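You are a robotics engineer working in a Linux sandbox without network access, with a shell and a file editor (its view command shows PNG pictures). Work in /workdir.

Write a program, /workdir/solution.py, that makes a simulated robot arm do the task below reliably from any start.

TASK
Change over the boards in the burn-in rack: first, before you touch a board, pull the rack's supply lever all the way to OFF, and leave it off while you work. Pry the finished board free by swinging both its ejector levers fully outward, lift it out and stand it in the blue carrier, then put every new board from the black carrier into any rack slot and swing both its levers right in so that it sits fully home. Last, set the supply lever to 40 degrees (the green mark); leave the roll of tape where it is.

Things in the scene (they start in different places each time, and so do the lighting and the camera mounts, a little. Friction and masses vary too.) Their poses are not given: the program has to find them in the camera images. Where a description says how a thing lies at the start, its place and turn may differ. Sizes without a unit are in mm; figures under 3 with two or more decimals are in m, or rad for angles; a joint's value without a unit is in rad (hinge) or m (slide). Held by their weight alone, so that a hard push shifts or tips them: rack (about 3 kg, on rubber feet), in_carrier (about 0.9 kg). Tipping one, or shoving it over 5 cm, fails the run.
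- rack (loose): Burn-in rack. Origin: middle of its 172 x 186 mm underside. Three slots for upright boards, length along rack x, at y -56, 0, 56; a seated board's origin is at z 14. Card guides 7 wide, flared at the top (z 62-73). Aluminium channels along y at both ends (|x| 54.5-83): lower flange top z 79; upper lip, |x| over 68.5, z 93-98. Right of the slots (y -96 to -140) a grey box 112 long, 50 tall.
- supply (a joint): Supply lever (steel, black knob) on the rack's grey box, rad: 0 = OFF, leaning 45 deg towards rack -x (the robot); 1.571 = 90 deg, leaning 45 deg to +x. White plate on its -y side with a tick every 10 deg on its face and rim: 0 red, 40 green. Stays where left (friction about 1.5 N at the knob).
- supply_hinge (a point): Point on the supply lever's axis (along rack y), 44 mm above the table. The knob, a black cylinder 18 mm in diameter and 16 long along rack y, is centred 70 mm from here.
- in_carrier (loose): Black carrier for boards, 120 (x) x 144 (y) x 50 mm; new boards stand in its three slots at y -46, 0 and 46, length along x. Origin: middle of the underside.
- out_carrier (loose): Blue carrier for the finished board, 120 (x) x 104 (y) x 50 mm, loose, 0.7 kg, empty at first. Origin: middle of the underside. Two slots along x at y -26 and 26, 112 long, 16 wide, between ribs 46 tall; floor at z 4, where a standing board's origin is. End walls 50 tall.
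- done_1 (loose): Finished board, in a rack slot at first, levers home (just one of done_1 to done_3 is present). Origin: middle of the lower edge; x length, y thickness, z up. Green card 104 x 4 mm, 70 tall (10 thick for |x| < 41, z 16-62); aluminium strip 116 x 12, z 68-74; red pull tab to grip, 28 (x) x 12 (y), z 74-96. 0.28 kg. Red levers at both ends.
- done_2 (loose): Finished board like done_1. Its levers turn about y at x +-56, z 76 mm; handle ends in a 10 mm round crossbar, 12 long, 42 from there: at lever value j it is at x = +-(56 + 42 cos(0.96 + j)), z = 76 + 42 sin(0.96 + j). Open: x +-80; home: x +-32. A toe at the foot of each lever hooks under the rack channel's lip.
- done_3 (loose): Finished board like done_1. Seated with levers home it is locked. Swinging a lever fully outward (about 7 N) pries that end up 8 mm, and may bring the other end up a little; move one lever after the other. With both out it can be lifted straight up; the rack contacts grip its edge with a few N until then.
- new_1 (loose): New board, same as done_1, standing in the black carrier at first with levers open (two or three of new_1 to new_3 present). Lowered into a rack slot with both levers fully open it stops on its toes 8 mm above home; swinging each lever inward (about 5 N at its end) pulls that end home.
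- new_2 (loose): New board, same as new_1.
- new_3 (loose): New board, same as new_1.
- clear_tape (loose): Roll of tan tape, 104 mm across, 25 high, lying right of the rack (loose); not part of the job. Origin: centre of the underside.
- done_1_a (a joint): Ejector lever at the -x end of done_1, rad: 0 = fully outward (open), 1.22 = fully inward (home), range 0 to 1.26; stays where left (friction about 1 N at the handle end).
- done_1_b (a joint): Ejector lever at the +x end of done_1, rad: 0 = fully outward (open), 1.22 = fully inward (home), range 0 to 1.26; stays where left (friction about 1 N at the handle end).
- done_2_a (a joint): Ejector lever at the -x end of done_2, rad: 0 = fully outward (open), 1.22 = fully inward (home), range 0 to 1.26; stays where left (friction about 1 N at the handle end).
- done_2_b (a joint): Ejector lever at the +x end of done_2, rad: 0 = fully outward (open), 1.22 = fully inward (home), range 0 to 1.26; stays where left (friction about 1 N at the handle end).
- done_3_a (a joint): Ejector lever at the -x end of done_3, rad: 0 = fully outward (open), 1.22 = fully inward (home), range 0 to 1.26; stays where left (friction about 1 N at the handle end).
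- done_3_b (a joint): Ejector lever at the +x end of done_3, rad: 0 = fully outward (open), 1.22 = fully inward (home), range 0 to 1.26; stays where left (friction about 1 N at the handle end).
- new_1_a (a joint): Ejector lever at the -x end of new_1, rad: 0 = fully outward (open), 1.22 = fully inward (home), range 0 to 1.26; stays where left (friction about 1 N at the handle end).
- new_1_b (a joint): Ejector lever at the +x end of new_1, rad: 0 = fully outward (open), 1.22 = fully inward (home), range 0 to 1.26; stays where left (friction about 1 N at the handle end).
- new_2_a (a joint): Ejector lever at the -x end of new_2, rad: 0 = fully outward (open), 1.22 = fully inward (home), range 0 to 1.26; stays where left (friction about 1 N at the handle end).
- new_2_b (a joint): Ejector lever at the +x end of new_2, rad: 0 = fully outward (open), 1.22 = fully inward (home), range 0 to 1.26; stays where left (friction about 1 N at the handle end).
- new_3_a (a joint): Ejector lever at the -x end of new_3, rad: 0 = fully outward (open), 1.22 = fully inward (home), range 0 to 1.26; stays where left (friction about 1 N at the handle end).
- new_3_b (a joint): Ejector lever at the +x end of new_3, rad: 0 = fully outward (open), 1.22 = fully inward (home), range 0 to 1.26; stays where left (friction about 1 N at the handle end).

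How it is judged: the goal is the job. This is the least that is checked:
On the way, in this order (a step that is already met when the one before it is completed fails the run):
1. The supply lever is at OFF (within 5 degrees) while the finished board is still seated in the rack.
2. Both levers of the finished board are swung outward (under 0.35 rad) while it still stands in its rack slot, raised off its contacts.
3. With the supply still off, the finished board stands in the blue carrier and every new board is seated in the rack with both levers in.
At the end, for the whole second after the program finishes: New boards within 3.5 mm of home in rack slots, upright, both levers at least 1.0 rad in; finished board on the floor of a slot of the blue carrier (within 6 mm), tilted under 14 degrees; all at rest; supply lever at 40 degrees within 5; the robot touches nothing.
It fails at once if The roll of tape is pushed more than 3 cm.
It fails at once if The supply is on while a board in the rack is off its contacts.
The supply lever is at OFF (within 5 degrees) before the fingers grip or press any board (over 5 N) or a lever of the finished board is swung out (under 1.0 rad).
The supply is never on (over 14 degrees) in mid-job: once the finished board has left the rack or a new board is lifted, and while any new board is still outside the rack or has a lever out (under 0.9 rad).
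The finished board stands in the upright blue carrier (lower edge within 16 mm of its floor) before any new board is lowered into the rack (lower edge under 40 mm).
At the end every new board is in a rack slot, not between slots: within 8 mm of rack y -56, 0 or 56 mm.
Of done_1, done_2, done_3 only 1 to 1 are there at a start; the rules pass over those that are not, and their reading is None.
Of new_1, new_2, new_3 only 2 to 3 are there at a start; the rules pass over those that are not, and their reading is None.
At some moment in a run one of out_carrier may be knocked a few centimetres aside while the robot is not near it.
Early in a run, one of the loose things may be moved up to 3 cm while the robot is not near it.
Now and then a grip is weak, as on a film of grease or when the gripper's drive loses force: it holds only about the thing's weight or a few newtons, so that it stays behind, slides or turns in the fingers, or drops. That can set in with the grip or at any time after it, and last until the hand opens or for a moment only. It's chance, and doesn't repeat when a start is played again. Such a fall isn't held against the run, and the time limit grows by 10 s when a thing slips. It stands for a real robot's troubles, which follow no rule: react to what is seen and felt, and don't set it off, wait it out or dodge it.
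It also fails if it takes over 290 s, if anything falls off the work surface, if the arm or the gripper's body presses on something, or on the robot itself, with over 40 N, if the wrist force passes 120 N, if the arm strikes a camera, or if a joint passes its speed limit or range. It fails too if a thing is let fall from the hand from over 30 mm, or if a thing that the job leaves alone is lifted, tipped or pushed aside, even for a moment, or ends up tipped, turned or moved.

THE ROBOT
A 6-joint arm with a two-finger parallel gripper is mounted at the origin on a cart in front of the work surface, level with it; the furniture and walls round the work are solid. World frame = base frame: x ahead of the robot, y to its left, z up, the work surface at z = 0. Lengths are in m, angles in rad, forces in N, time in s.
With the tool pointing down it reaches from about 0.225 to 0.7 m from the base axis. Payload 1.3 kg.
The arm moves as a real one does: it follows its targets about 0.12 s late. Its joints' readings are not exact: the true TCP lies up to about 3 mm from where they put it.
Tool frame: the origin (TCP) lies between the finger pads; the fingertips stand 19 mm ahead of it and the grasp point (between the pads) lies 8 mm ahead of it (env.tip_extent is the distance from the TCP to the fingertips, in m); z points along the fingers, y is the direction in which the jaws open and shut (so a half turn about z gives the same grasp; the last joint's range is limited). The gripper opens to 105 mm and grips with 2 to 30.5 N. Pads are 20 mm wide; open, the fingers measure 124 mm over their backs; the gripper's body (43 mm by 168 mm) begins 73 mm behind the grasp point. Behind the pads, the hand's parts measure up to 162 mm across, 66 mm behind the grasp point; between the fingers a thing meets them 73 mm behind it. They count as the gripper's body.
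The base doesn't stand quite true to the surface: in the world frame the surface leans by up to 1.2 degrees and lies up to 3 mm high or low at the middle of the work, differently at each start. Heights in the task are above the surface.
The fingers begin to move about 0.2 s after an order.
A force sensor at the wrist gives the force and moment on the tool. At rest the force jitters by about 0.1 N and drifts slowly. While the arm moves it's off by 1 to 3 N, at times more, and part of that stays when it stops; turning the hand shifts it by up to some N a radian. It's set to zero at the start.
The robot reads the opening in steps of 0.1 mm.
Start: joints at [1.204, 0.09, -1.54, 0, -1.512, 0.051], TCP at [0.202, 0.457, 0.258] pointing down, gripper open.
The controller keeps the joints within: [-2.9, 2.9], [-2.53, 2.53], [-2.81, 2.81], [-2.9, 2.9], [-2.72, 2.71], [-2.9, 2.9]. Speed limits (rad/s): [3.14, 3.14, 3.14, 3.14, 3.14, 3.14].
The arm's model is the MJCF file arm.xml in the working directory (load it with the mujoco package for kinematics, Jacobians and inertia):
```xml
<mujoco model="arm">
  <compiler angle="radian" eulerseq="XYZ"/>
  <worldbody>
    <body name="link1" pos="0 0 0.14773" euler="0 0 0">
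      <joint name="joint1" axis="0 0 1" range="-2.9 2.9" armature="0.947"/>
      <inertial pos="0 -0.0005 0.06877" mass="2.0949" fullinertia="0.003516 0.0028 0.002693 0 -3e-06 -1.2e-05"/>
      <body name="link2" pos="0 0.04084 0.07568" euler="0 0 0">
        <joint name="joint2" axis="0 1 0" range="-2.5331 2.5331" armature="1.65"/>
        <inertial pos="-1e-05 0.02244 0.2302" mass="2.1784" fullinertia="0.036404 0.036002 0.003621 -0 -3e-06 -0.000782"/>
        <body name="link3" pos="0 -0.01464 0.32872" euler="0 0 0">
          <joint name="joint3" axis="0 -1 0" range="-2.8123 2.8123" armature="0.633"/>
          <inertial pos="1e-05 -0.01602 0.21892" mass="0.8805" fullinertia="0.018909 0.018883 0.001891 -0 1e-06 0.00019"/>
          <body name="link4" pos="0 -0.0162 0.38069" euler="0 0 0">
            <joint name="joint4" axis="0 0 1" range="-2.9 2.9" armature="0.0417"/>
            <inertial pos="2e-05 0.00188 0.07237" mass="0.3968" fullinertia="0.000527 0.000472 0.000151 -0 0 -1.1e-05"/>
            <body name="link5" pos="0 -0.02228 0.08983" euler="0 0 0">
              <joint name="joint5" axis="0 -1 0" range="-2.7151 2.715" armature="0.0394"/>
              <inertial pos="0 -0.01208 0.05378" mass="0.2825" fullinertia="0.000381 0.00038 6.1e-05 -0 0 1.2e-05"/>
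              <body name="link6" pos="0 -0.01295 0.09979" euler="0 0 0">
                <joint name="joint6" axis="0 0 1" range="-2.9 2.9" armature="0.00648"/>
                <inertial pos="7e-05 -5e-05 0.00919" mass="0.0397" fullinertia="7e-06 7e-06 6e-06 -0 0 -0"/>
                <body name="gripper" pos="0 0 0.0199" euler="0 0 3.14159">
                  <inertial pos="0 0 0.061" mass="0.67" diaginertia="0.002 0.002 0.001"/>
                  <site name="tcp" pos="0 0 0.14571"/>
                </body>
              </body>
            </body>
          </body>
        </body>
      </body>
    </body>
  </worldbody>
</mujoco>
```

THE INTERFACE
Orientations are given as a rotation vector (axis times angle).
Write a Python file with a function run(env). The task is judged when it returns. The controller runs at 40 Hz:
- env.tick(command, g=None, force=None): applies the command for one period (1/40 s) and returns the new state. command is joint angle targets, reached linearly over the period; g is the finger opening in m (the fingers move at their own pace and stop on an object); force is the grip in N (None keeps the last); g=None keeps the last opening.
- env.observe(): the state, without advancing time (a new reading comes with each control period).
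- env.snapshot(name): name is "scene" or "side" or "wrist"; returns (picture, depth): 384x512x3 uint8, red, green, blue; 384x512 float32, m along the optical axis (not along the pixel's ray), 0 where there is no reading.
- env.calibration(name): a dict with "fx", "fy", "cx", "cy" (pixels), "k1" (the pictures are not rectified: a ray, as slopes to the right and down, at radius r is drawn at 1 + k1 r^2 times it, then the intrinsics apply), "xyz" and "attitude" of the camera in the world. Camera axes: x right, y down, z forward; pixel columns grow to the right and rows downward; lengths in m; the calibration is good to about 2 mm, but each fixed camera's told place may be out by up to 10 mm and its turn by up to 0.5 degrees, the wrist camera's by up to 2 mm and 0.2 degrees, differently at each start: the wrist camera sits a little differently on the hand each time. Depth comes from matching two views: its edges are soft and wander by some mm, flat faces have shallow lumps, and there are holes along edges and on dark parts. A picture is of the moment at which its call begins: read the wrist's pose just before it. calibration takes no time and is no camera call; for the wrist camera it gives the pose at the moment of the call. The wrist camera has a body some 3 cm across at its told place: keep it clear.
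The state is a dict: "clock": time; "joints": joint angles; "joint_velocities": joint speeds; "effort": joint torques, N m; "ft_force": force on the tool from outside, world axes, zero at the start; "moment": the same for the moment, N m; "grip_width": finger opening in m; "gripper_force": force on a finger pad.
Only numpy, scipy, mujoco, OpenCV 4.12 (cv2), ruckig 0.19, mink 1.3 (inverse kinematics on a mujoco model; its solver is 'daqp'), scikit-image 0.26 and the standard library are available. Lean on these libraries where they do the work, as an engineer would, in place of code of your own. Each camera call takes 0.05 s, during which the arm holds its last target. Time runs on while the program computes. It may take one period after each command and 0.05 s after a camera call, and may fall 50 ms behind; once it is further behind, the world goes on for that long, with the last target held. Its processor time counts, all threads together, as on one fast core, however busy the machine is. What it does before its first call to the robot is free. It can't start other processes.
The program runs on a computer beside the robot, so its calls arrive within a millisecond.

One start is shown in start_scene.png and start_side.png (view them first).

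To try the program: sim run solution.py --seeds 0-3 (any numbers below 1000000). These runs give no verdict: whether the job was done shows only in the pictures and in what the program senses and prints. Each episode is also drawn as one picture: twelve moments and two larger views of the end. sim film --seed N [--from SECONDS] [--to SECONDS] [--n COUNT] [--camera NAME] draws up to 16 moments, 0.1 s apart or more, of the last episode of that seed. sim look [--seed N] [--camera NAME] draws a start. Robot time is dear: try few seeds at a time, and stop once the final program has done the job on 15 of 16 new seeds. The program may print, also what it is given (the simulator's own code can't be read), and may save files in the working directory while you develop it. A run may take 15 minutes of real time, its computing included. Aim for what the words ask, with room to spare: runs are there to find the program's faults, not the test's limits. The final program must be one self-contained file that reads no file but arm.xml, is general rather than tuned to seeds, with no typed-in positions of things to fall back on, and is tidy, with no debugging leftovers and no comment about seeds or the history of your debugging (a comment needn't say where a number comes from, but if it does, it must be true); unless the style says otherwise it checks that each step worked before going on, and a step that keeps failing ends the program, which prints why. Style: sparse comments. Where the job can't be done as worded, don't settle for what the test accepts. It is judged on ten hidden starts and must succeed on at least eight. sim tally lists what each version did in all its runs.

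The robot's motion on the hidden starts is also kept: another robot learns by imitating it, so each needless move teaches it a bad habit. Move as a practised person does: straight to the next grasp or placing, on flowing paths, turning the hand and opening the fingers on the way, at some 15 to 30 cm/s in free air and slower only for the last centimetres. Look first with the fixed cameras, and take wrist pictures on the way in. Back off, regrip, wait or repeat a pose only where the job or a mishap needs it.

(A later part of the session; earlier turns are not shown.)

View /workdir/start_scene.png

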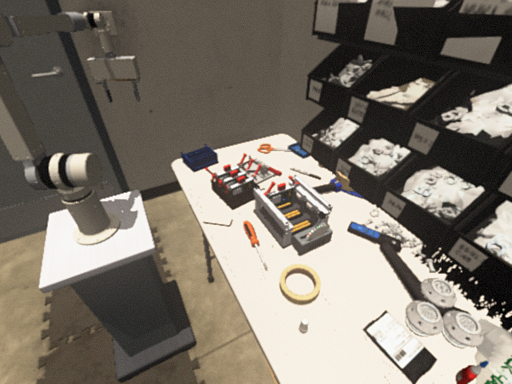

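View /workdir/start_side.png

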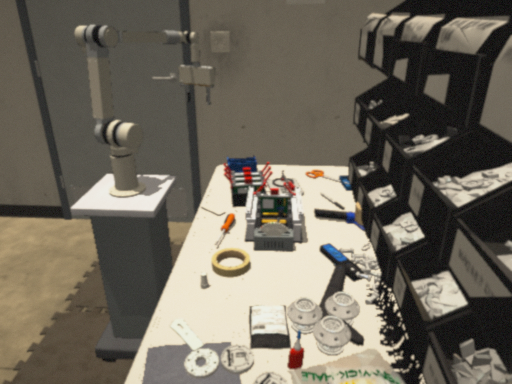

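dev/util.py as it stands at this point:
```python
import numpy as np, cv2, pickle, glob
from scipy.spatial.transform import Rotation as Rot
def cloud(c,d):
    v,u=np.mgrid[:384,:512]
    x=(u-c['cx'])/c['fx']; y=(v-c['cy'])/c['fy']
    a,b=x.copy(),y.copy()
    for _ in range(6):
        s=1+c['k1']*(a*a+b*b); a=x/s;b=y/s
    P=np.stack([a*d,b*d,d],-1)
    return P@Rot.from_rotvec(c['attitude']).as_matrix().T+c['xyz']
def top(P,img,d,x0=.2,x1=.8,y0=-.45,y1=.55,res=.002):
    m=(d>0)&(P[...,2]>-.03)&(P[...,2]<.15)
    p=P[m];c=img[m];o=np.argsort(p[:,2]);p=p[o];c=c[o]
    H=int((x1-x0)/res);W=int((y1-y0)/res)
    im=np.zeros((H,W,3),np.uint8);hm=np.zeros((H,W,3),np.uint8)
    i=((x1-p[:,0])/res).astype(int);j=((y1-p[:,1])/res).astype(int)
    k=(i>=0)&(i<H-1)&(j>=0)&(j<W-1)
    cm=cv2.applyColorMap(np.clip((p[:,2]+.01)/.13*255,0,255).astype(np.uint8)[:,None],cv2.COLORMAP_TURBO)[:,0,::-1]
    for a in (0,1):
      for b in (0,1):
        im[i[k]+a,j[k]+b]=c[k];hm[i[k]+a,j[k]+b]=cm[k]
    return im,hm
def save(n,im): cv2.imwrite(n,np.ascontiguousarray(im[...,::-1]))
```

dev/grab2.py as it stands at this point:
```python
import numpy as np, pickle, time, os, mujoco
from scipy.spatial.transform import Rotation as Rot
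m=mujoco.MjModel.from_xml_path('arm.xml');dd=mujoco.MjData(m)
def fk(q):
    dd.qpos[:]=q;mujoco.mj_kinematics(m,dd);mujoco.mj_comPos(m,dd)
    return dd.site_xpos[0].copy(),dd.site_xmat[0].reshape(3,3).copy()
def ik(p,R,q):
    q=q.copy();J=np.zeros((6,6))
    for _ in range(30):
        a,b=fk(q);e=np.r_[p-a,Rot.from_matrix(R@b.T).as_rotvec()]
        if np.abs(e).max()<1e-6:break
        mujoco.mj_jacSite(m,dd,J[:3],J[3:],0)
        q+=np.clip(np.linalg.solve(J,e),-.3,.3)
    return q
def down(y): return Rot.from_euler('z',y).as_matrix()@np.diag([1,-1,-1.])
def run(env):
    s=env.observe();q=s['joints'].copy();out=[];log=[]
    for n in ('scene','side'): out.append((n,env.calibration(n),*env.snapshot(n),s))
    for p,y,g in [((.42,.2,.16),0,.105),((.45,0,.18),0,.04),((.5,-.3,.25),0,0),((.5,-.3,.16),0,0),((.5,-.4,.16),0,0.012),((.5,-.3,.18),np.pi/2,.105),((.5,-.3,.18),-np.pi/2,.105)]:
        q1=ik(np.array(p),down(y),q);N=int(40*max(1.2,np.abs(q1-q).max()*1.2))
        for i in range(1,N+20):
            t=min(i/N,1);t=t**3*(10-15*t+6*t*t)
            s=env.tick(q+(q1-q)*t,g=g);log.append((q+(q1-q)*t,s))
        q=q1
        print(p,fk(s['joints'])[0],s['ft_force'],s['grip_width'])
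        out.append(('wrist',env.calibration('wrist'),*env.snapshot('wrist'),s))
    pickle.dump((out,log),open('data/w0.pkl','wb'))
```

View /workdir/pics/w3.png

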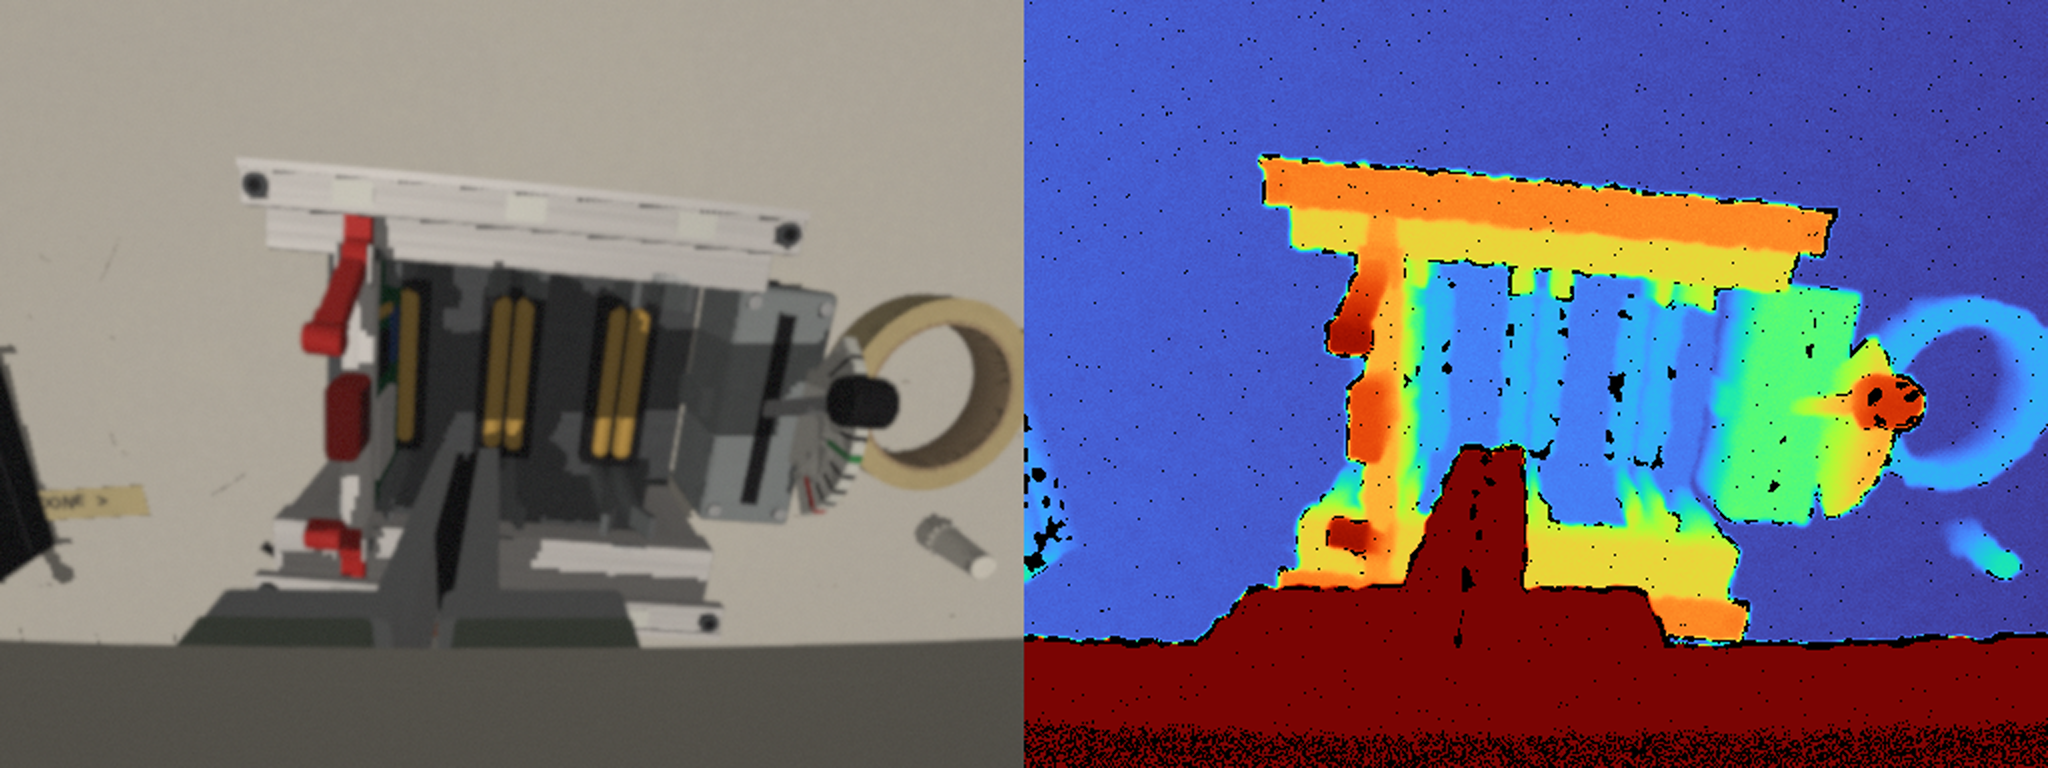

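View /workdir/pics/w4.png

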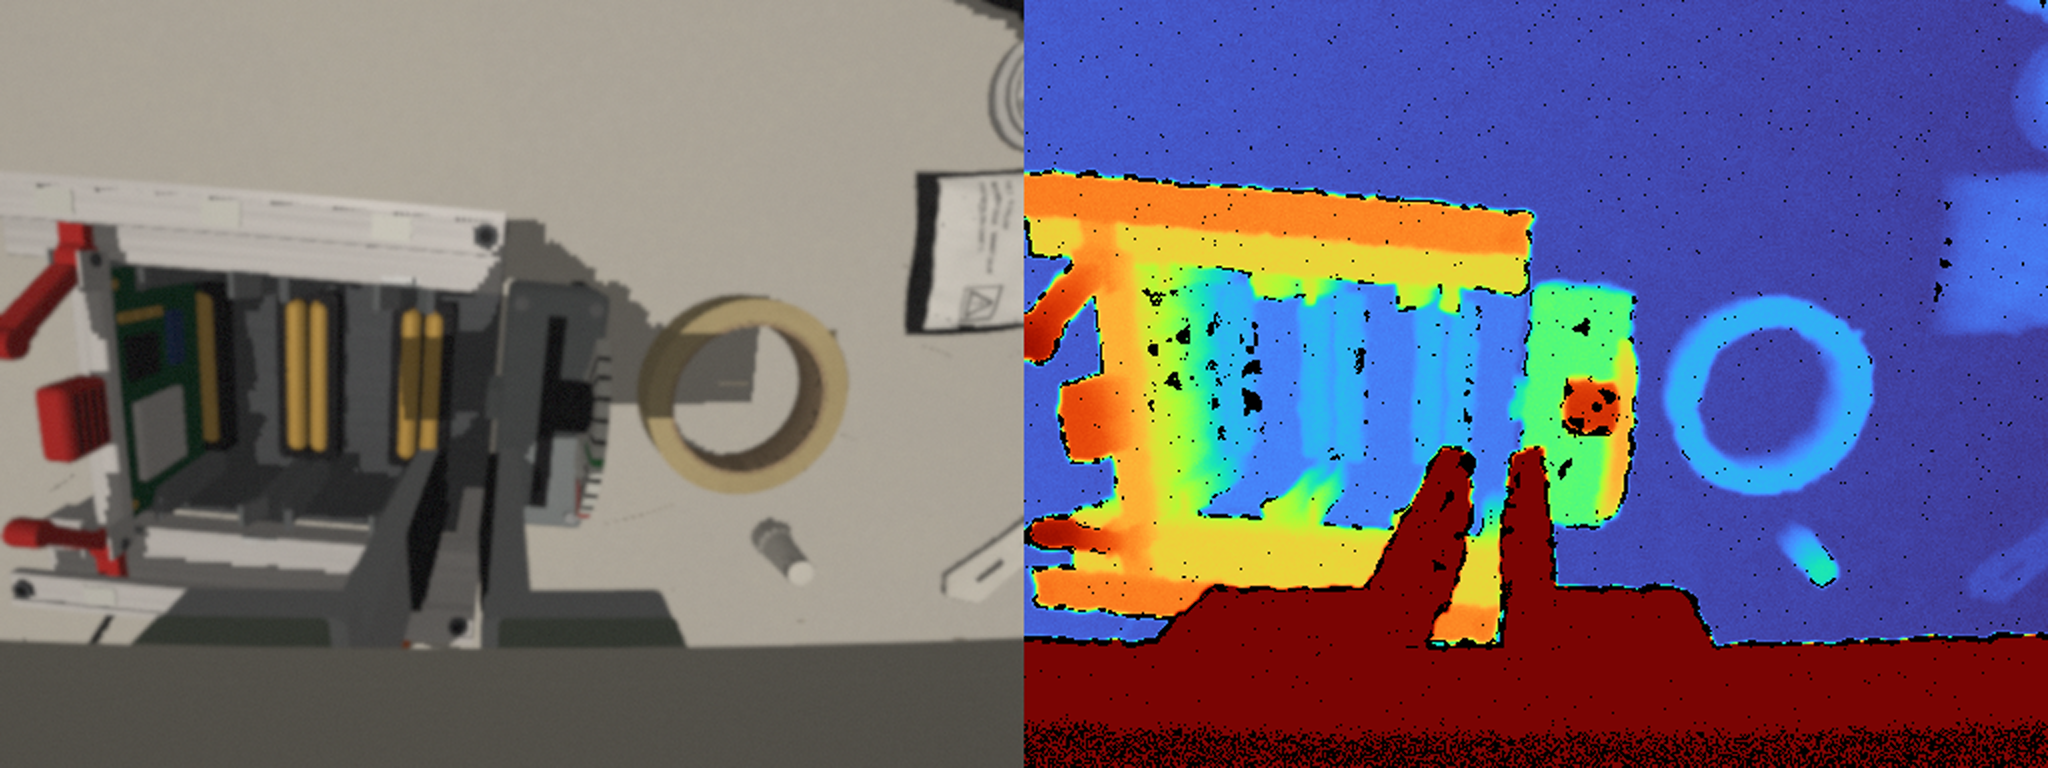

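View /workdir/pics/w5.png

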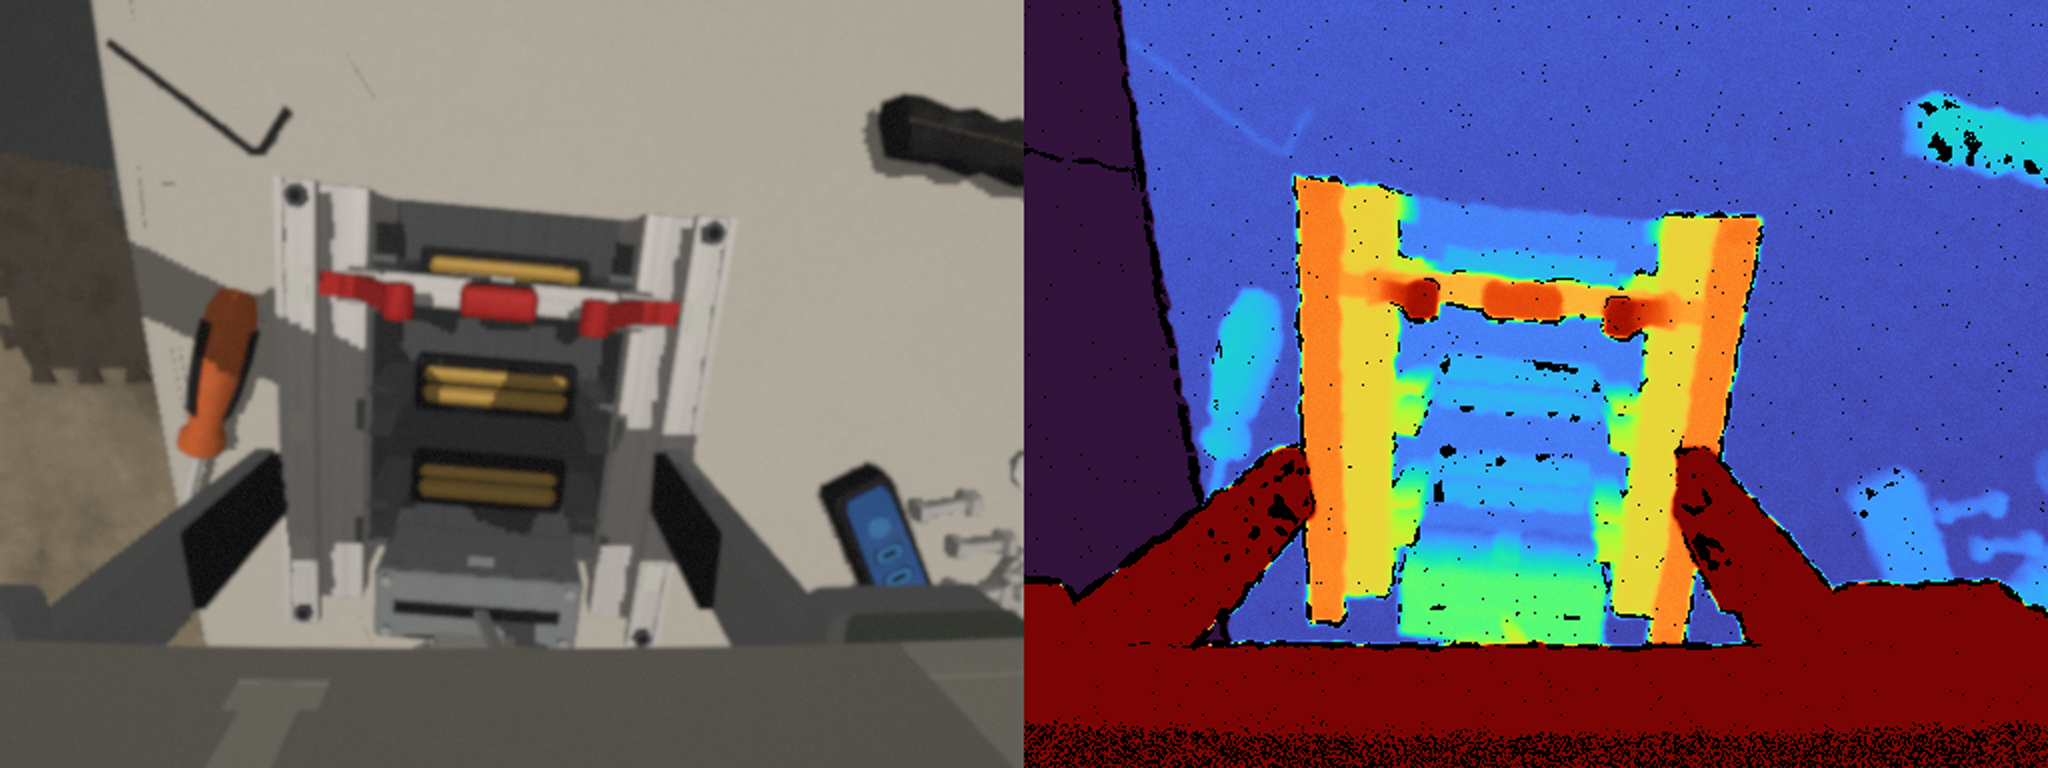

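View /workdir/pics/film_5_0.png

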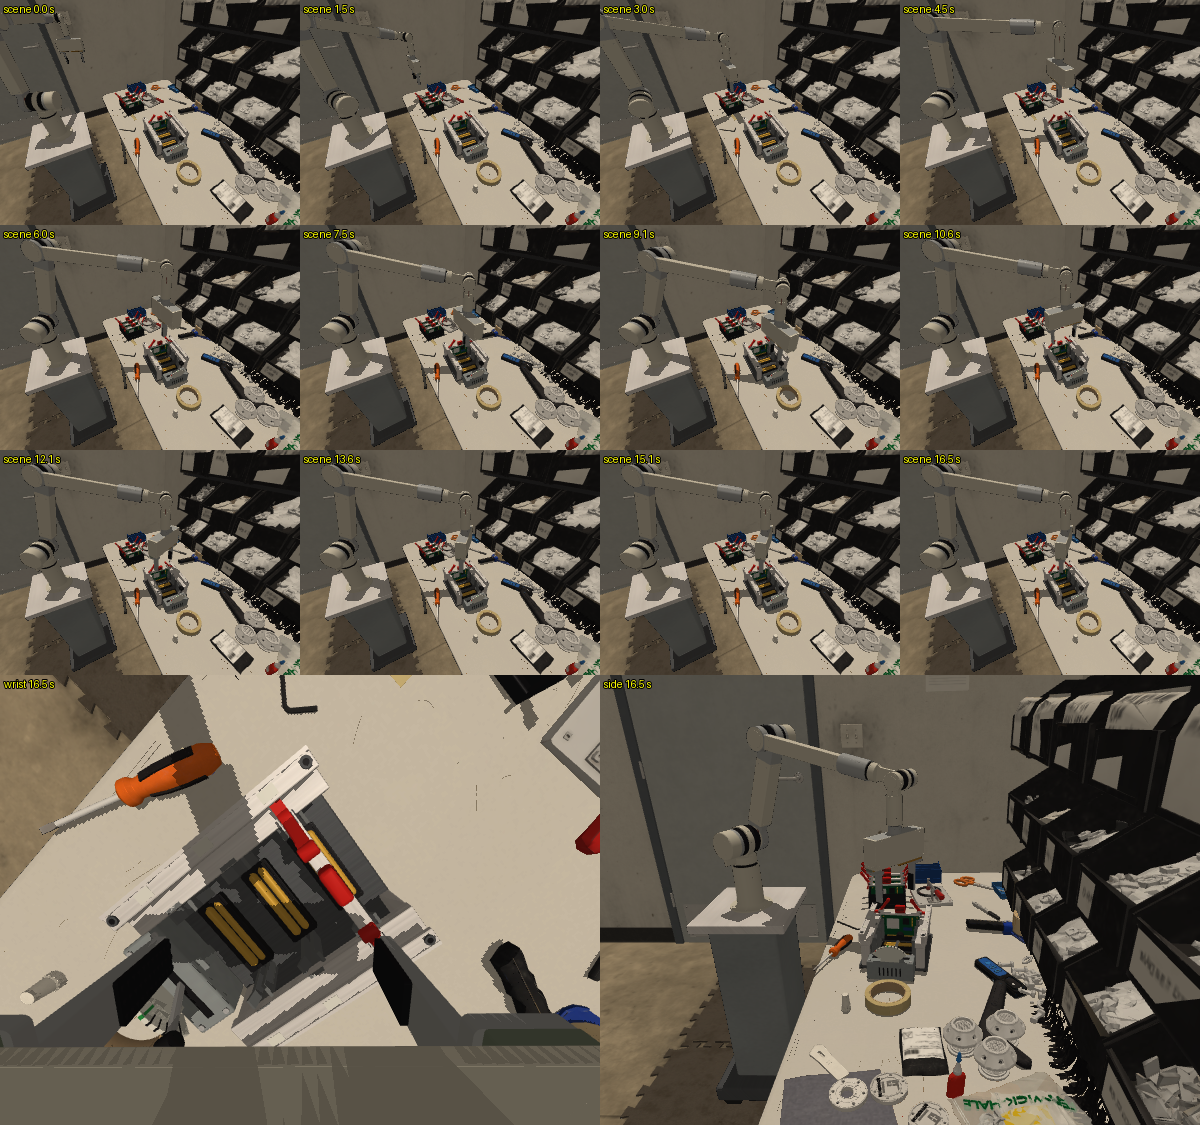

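```bash
cd /workdir; cat > dev/v3.py <<'E'
import sys; sys.path.insert(0,'dev')
from util import *
from grab2 import fk
out,log=pickle.load(open('data/w0.pkl','rb'))
def plane(P,d):
    p=P[(d>0)&(abs(P[...,2])<.025)&(P[...,0]>.4)&(P[...,0]<.75)&(P[...,1]<.25)&(P[...,1]>-.6)]
    A=np.c_[p[:,0]-.5,p[:,1]+.2,np.ones(len(p))];k=np.ones(len(p),bool)
    for t in (.01,.005,.003,.002,.002):
        c=np.linalg.lstsq(A[k],p[k,2],rcond=None)[0];r=A@c-p[:,2];k=abs(r)<t
    return c,r[k].std()
for n,c,img,d,s in out:
    P=cloud(c,d);pl,sd=plane(P,d);print(n,(pl*1000).round(2),round(sd*1000,2))
    h=P[...,2]-(P[...,0]-.5)*pl[0]-(P[...,1]+.2)*pl[1]-pl[2]
    k=(d>0)&(h>.04)&(h<.135);hh,e=np.histogram(h[k],np.arange(.04,.135,.0005))
    print('   peaks',[(round(e[i]*1000+.25,2),int(hh[i])) for i in range(2,len(hh)-2) if hh[i]==hh[i-2:i+3].max() and hh[i]>250])
# fingers
ims=[]
for i in (2,3,5):
    n,c,img,d,s=out[i];p,R=fk(s['joints']);P=(cloud(c,d)-p)@R
    k=(d>0)&(P[...,2]<.03)&(P[...,2]>-.07);q=P[k]*1000;col=img[k]
    im=np.full((600,1400,3),255,np.uint8)
    for g in range(0,1400,50): im[:,g]=200
    for g in range(0,600,50): im[g]=200
    for (x,y,z),cc in zip(q,col):
        for u in (int(450+y*5),int(1200+x*5)):
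            v=int(400+z*5)
            if 0<=u<1400 and 0<=v<600: im[v,u]=cc
    ims.append(im)
save('pics/t.png',np.vstack(ims))
L=np.array([np.r_[a,s['joints'],s['ft_force'],s['grip_width']] for a,s in log])
for lag in range(8): print(lag,np.abs(L[8:350,6:12]-L[8-lag:350-lag,:6]).max(0).round(4))
print(L[60:200:3,12:].round(3))
E
python dev/v3.py
```

View /workdir/pics/t.png

```text
scene [-6.87 19.01 12.61] 1.07
   peaks []
side [-12.73  20.5    0.39] 1.1
   peaks []
wrist [30.45 -7.71 12.74] 1.09
   peaks [(np.float64(41.25), 415), (np.float64(43.25), 419), (np.float64(47.25), 261), (np.float64(48.75), 256), (np.float64(74.75), 610)]
wrist [ 0.27 13.5   3.66] 0.75
   peaks [(np.float64(43.75), 361), (np.float64(77.75), 710), (np.float64(99.75), 375)]
wrist [-1.06 12.89  4.76] 0.8
   peaks [(np.float64(50.25), 603), (np.float64(79.25), 812), (np.float64(98.25), 797)]
wrist [-1.16 12.82  4.75] 0.73
   peaks [(np.float64(50.25), 1137), (np.float64(79.25), 1914), (np.float64(88.25), 302), (np.float64(98.75), 1696)]
wrist [-1.69 12.87  5.18] 0.74
   peaks [(np.float64(50.25), 907), (np.float64(79.25), 1973), (np.float64(88.25), 391), (np.float64(98.75), 1608)]
wrist [-4.15  7.14  4.5 ] 0.76
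   peaks [(np.float64(49.75), 736), (np.float64(78.75), 1975), (np.float64(98.25), 1573)]
wrist [-2.22  6.13  4.26] 0.74
   peaks [(np.float64(50.25), 503), (np.float64(79.25), 1918), (np.float64(98.25), 1580)]
0 [0.1295 0.0742 0.106  0.0003 0.0385 0.0988]
1 [0.1025 0.0599 0.0843 0.0003 0.0305 0.0779]
2 [0.0756 0.0455 0.0626 0.0003 0.0224 0.057 ]
3 [0.0485 0.0311 0.0408 0.0003 0.0145 0.0362]
4 [0.0217 0.0168 0.0193 0.0003 0.0068 0.0162]
5 [0.0084 0.006  0.0051 0.0003 0.0036 0.0105]
6 [0.0342 0.013  0.0259 0.0003 0.0109 0.0296]
7 [0.0612 0.0274 0.0477 0.0003 0.0189 0.0504]
[[ 1.412e+00 -1.164e+00  9.500e-02  1.050e-01]
 [ 1.497e+00 -1.220e+00 -2.120e-01  1.050e-01]
 [ 1.423e+00 -8.550e-01 -1.210e-01  1.050e-01]
 [ 1.622e+00 -1.060e+00 -1.890e-01  1.050e-01]
 [ 1.446e+00 -1.284e+00 -1.780e-01  1.050e-01]
 [ 1.932e+00 -8.100e-01 -1.620e-01  1.030e-01]
 [ 5.350e-01 -5.910e-01  6.000e-03  9.100e-02]
 [ 6.500e-02 -1.179e+00  8.100e-02  7.500e-02]
 [ 2.356e+00 -1.030e-01  4.620e-01  5.800e-02]
 [ 1.510e+00 -6.300e-01 -6.350e-01  4.400e-02]
 [ 1.548e+00 -7.290e-01 -1.227e+00  4.100e-02]
 [ 7.510e-01 -1.260e+00 -5.930e-01  4.000e-02]
 [ 7.080e-01 -1.558e+00  4.460e-01  4.000e-02]
 [ 2.050e+00 -1.617e+00  2.630e-01  4.000e-02]
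 [ 2.476e+00 -6.200e-01 -1.775e+00  4.000e-02]
 [ 2.475e+00 -1.745e+00 -1.402e+00  4.000e-02]
 [ 1.747e+00 -2.497e+00 -3.600e-02  4.000e-02]
 [ 1.903e+00 -1.704e+00  4.600e-01  4.000e-02]
 [ 1.306e+00 -2.316e+00  7.660e-01  4.000e-02]
 [ 1.775e+00 -1.032e+00  2.200e-02  4.000e-02]
 [ 1.421e+00 -1.422e+00 -3.690e-01  4.000e-02]
 [ 1.558e+00 -1.431e+00 -6.800e-02  4.000e-02]
 [ 1.562e+00 -1.425e+00 -1.430e-01  4.000e-02]
 [ 1.469e+00 -1.366e+00 -9.200e-02  4.000e-02]
 [ 1.531e+00 -1.346e+00 -8.300e-02  4.000e-02]
 [ 1.329e+00 -1.279e+00 -1.610e-01  4.000e-02]
 [ 1.267e+00 -1.171e+00 -1.640e-01  4.000e-02]
 [ 1.258e+00 -8.480e-01 -7.260e-01  4.000e-02]
 [ 1.868e+00 -9.630e-01 -1.140e-01  3.100e-02]
 [ 1.421e+00 -1.219e+00 -1.464e+00  1.500e-02]
 [ 6.390e-01 -8.140e-01 -3.760e-01  3.000e-03]
 [ 1.723e+00 -8.060e-01  3.160e-01  1.000e-03]
 [ 1.487e+00 -2.843e+00 -8.760e-01  1.000e-03]
 [ 3.130e+00 -2.570e+00  1.376e+00  1.000e-03]
 [ 2.481e+00 -1.750e+00  1.615e+00  1.000e-03]
 [ 2.172e+00 -2.579e+00 -1.350e+00  1.000e-03]
 [-7.400e-02 -1.997e+00 -4.420e-01  1.000e-03]
 [ 1.672e+00 -1.782e+00 -1.015e+00  1.000e-03]
 [ 1.564e+00 -1.786e+00 -6.440e-01  1.000e-03]
 [ 2.124e+00 -2.284e+00 -3.670e-01  1.000e-03]
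 [ 1.495e+00 -2.130e+00  1.180e-01  1.000e-03]
 [ 1.096e+00 -1.930e+00 -3.880e-01  1.000e-03]
 [ 1.365e+00 -1.654e+00 -1.690e-01  1.000e-03]
 [ 1.513e+00 -1.096e+00 -1.910e-01  1.000e-03]
 [ 1.314e+00 -1.251e+00 -2.700e-01  1.000e-03]
 [ 1.247e+00 -1.275e+00 -3.030e-01  1.000e-03]
 [ 1.213e+00 -1.519e+00 -1.630e-01  1.000e-03]]
```

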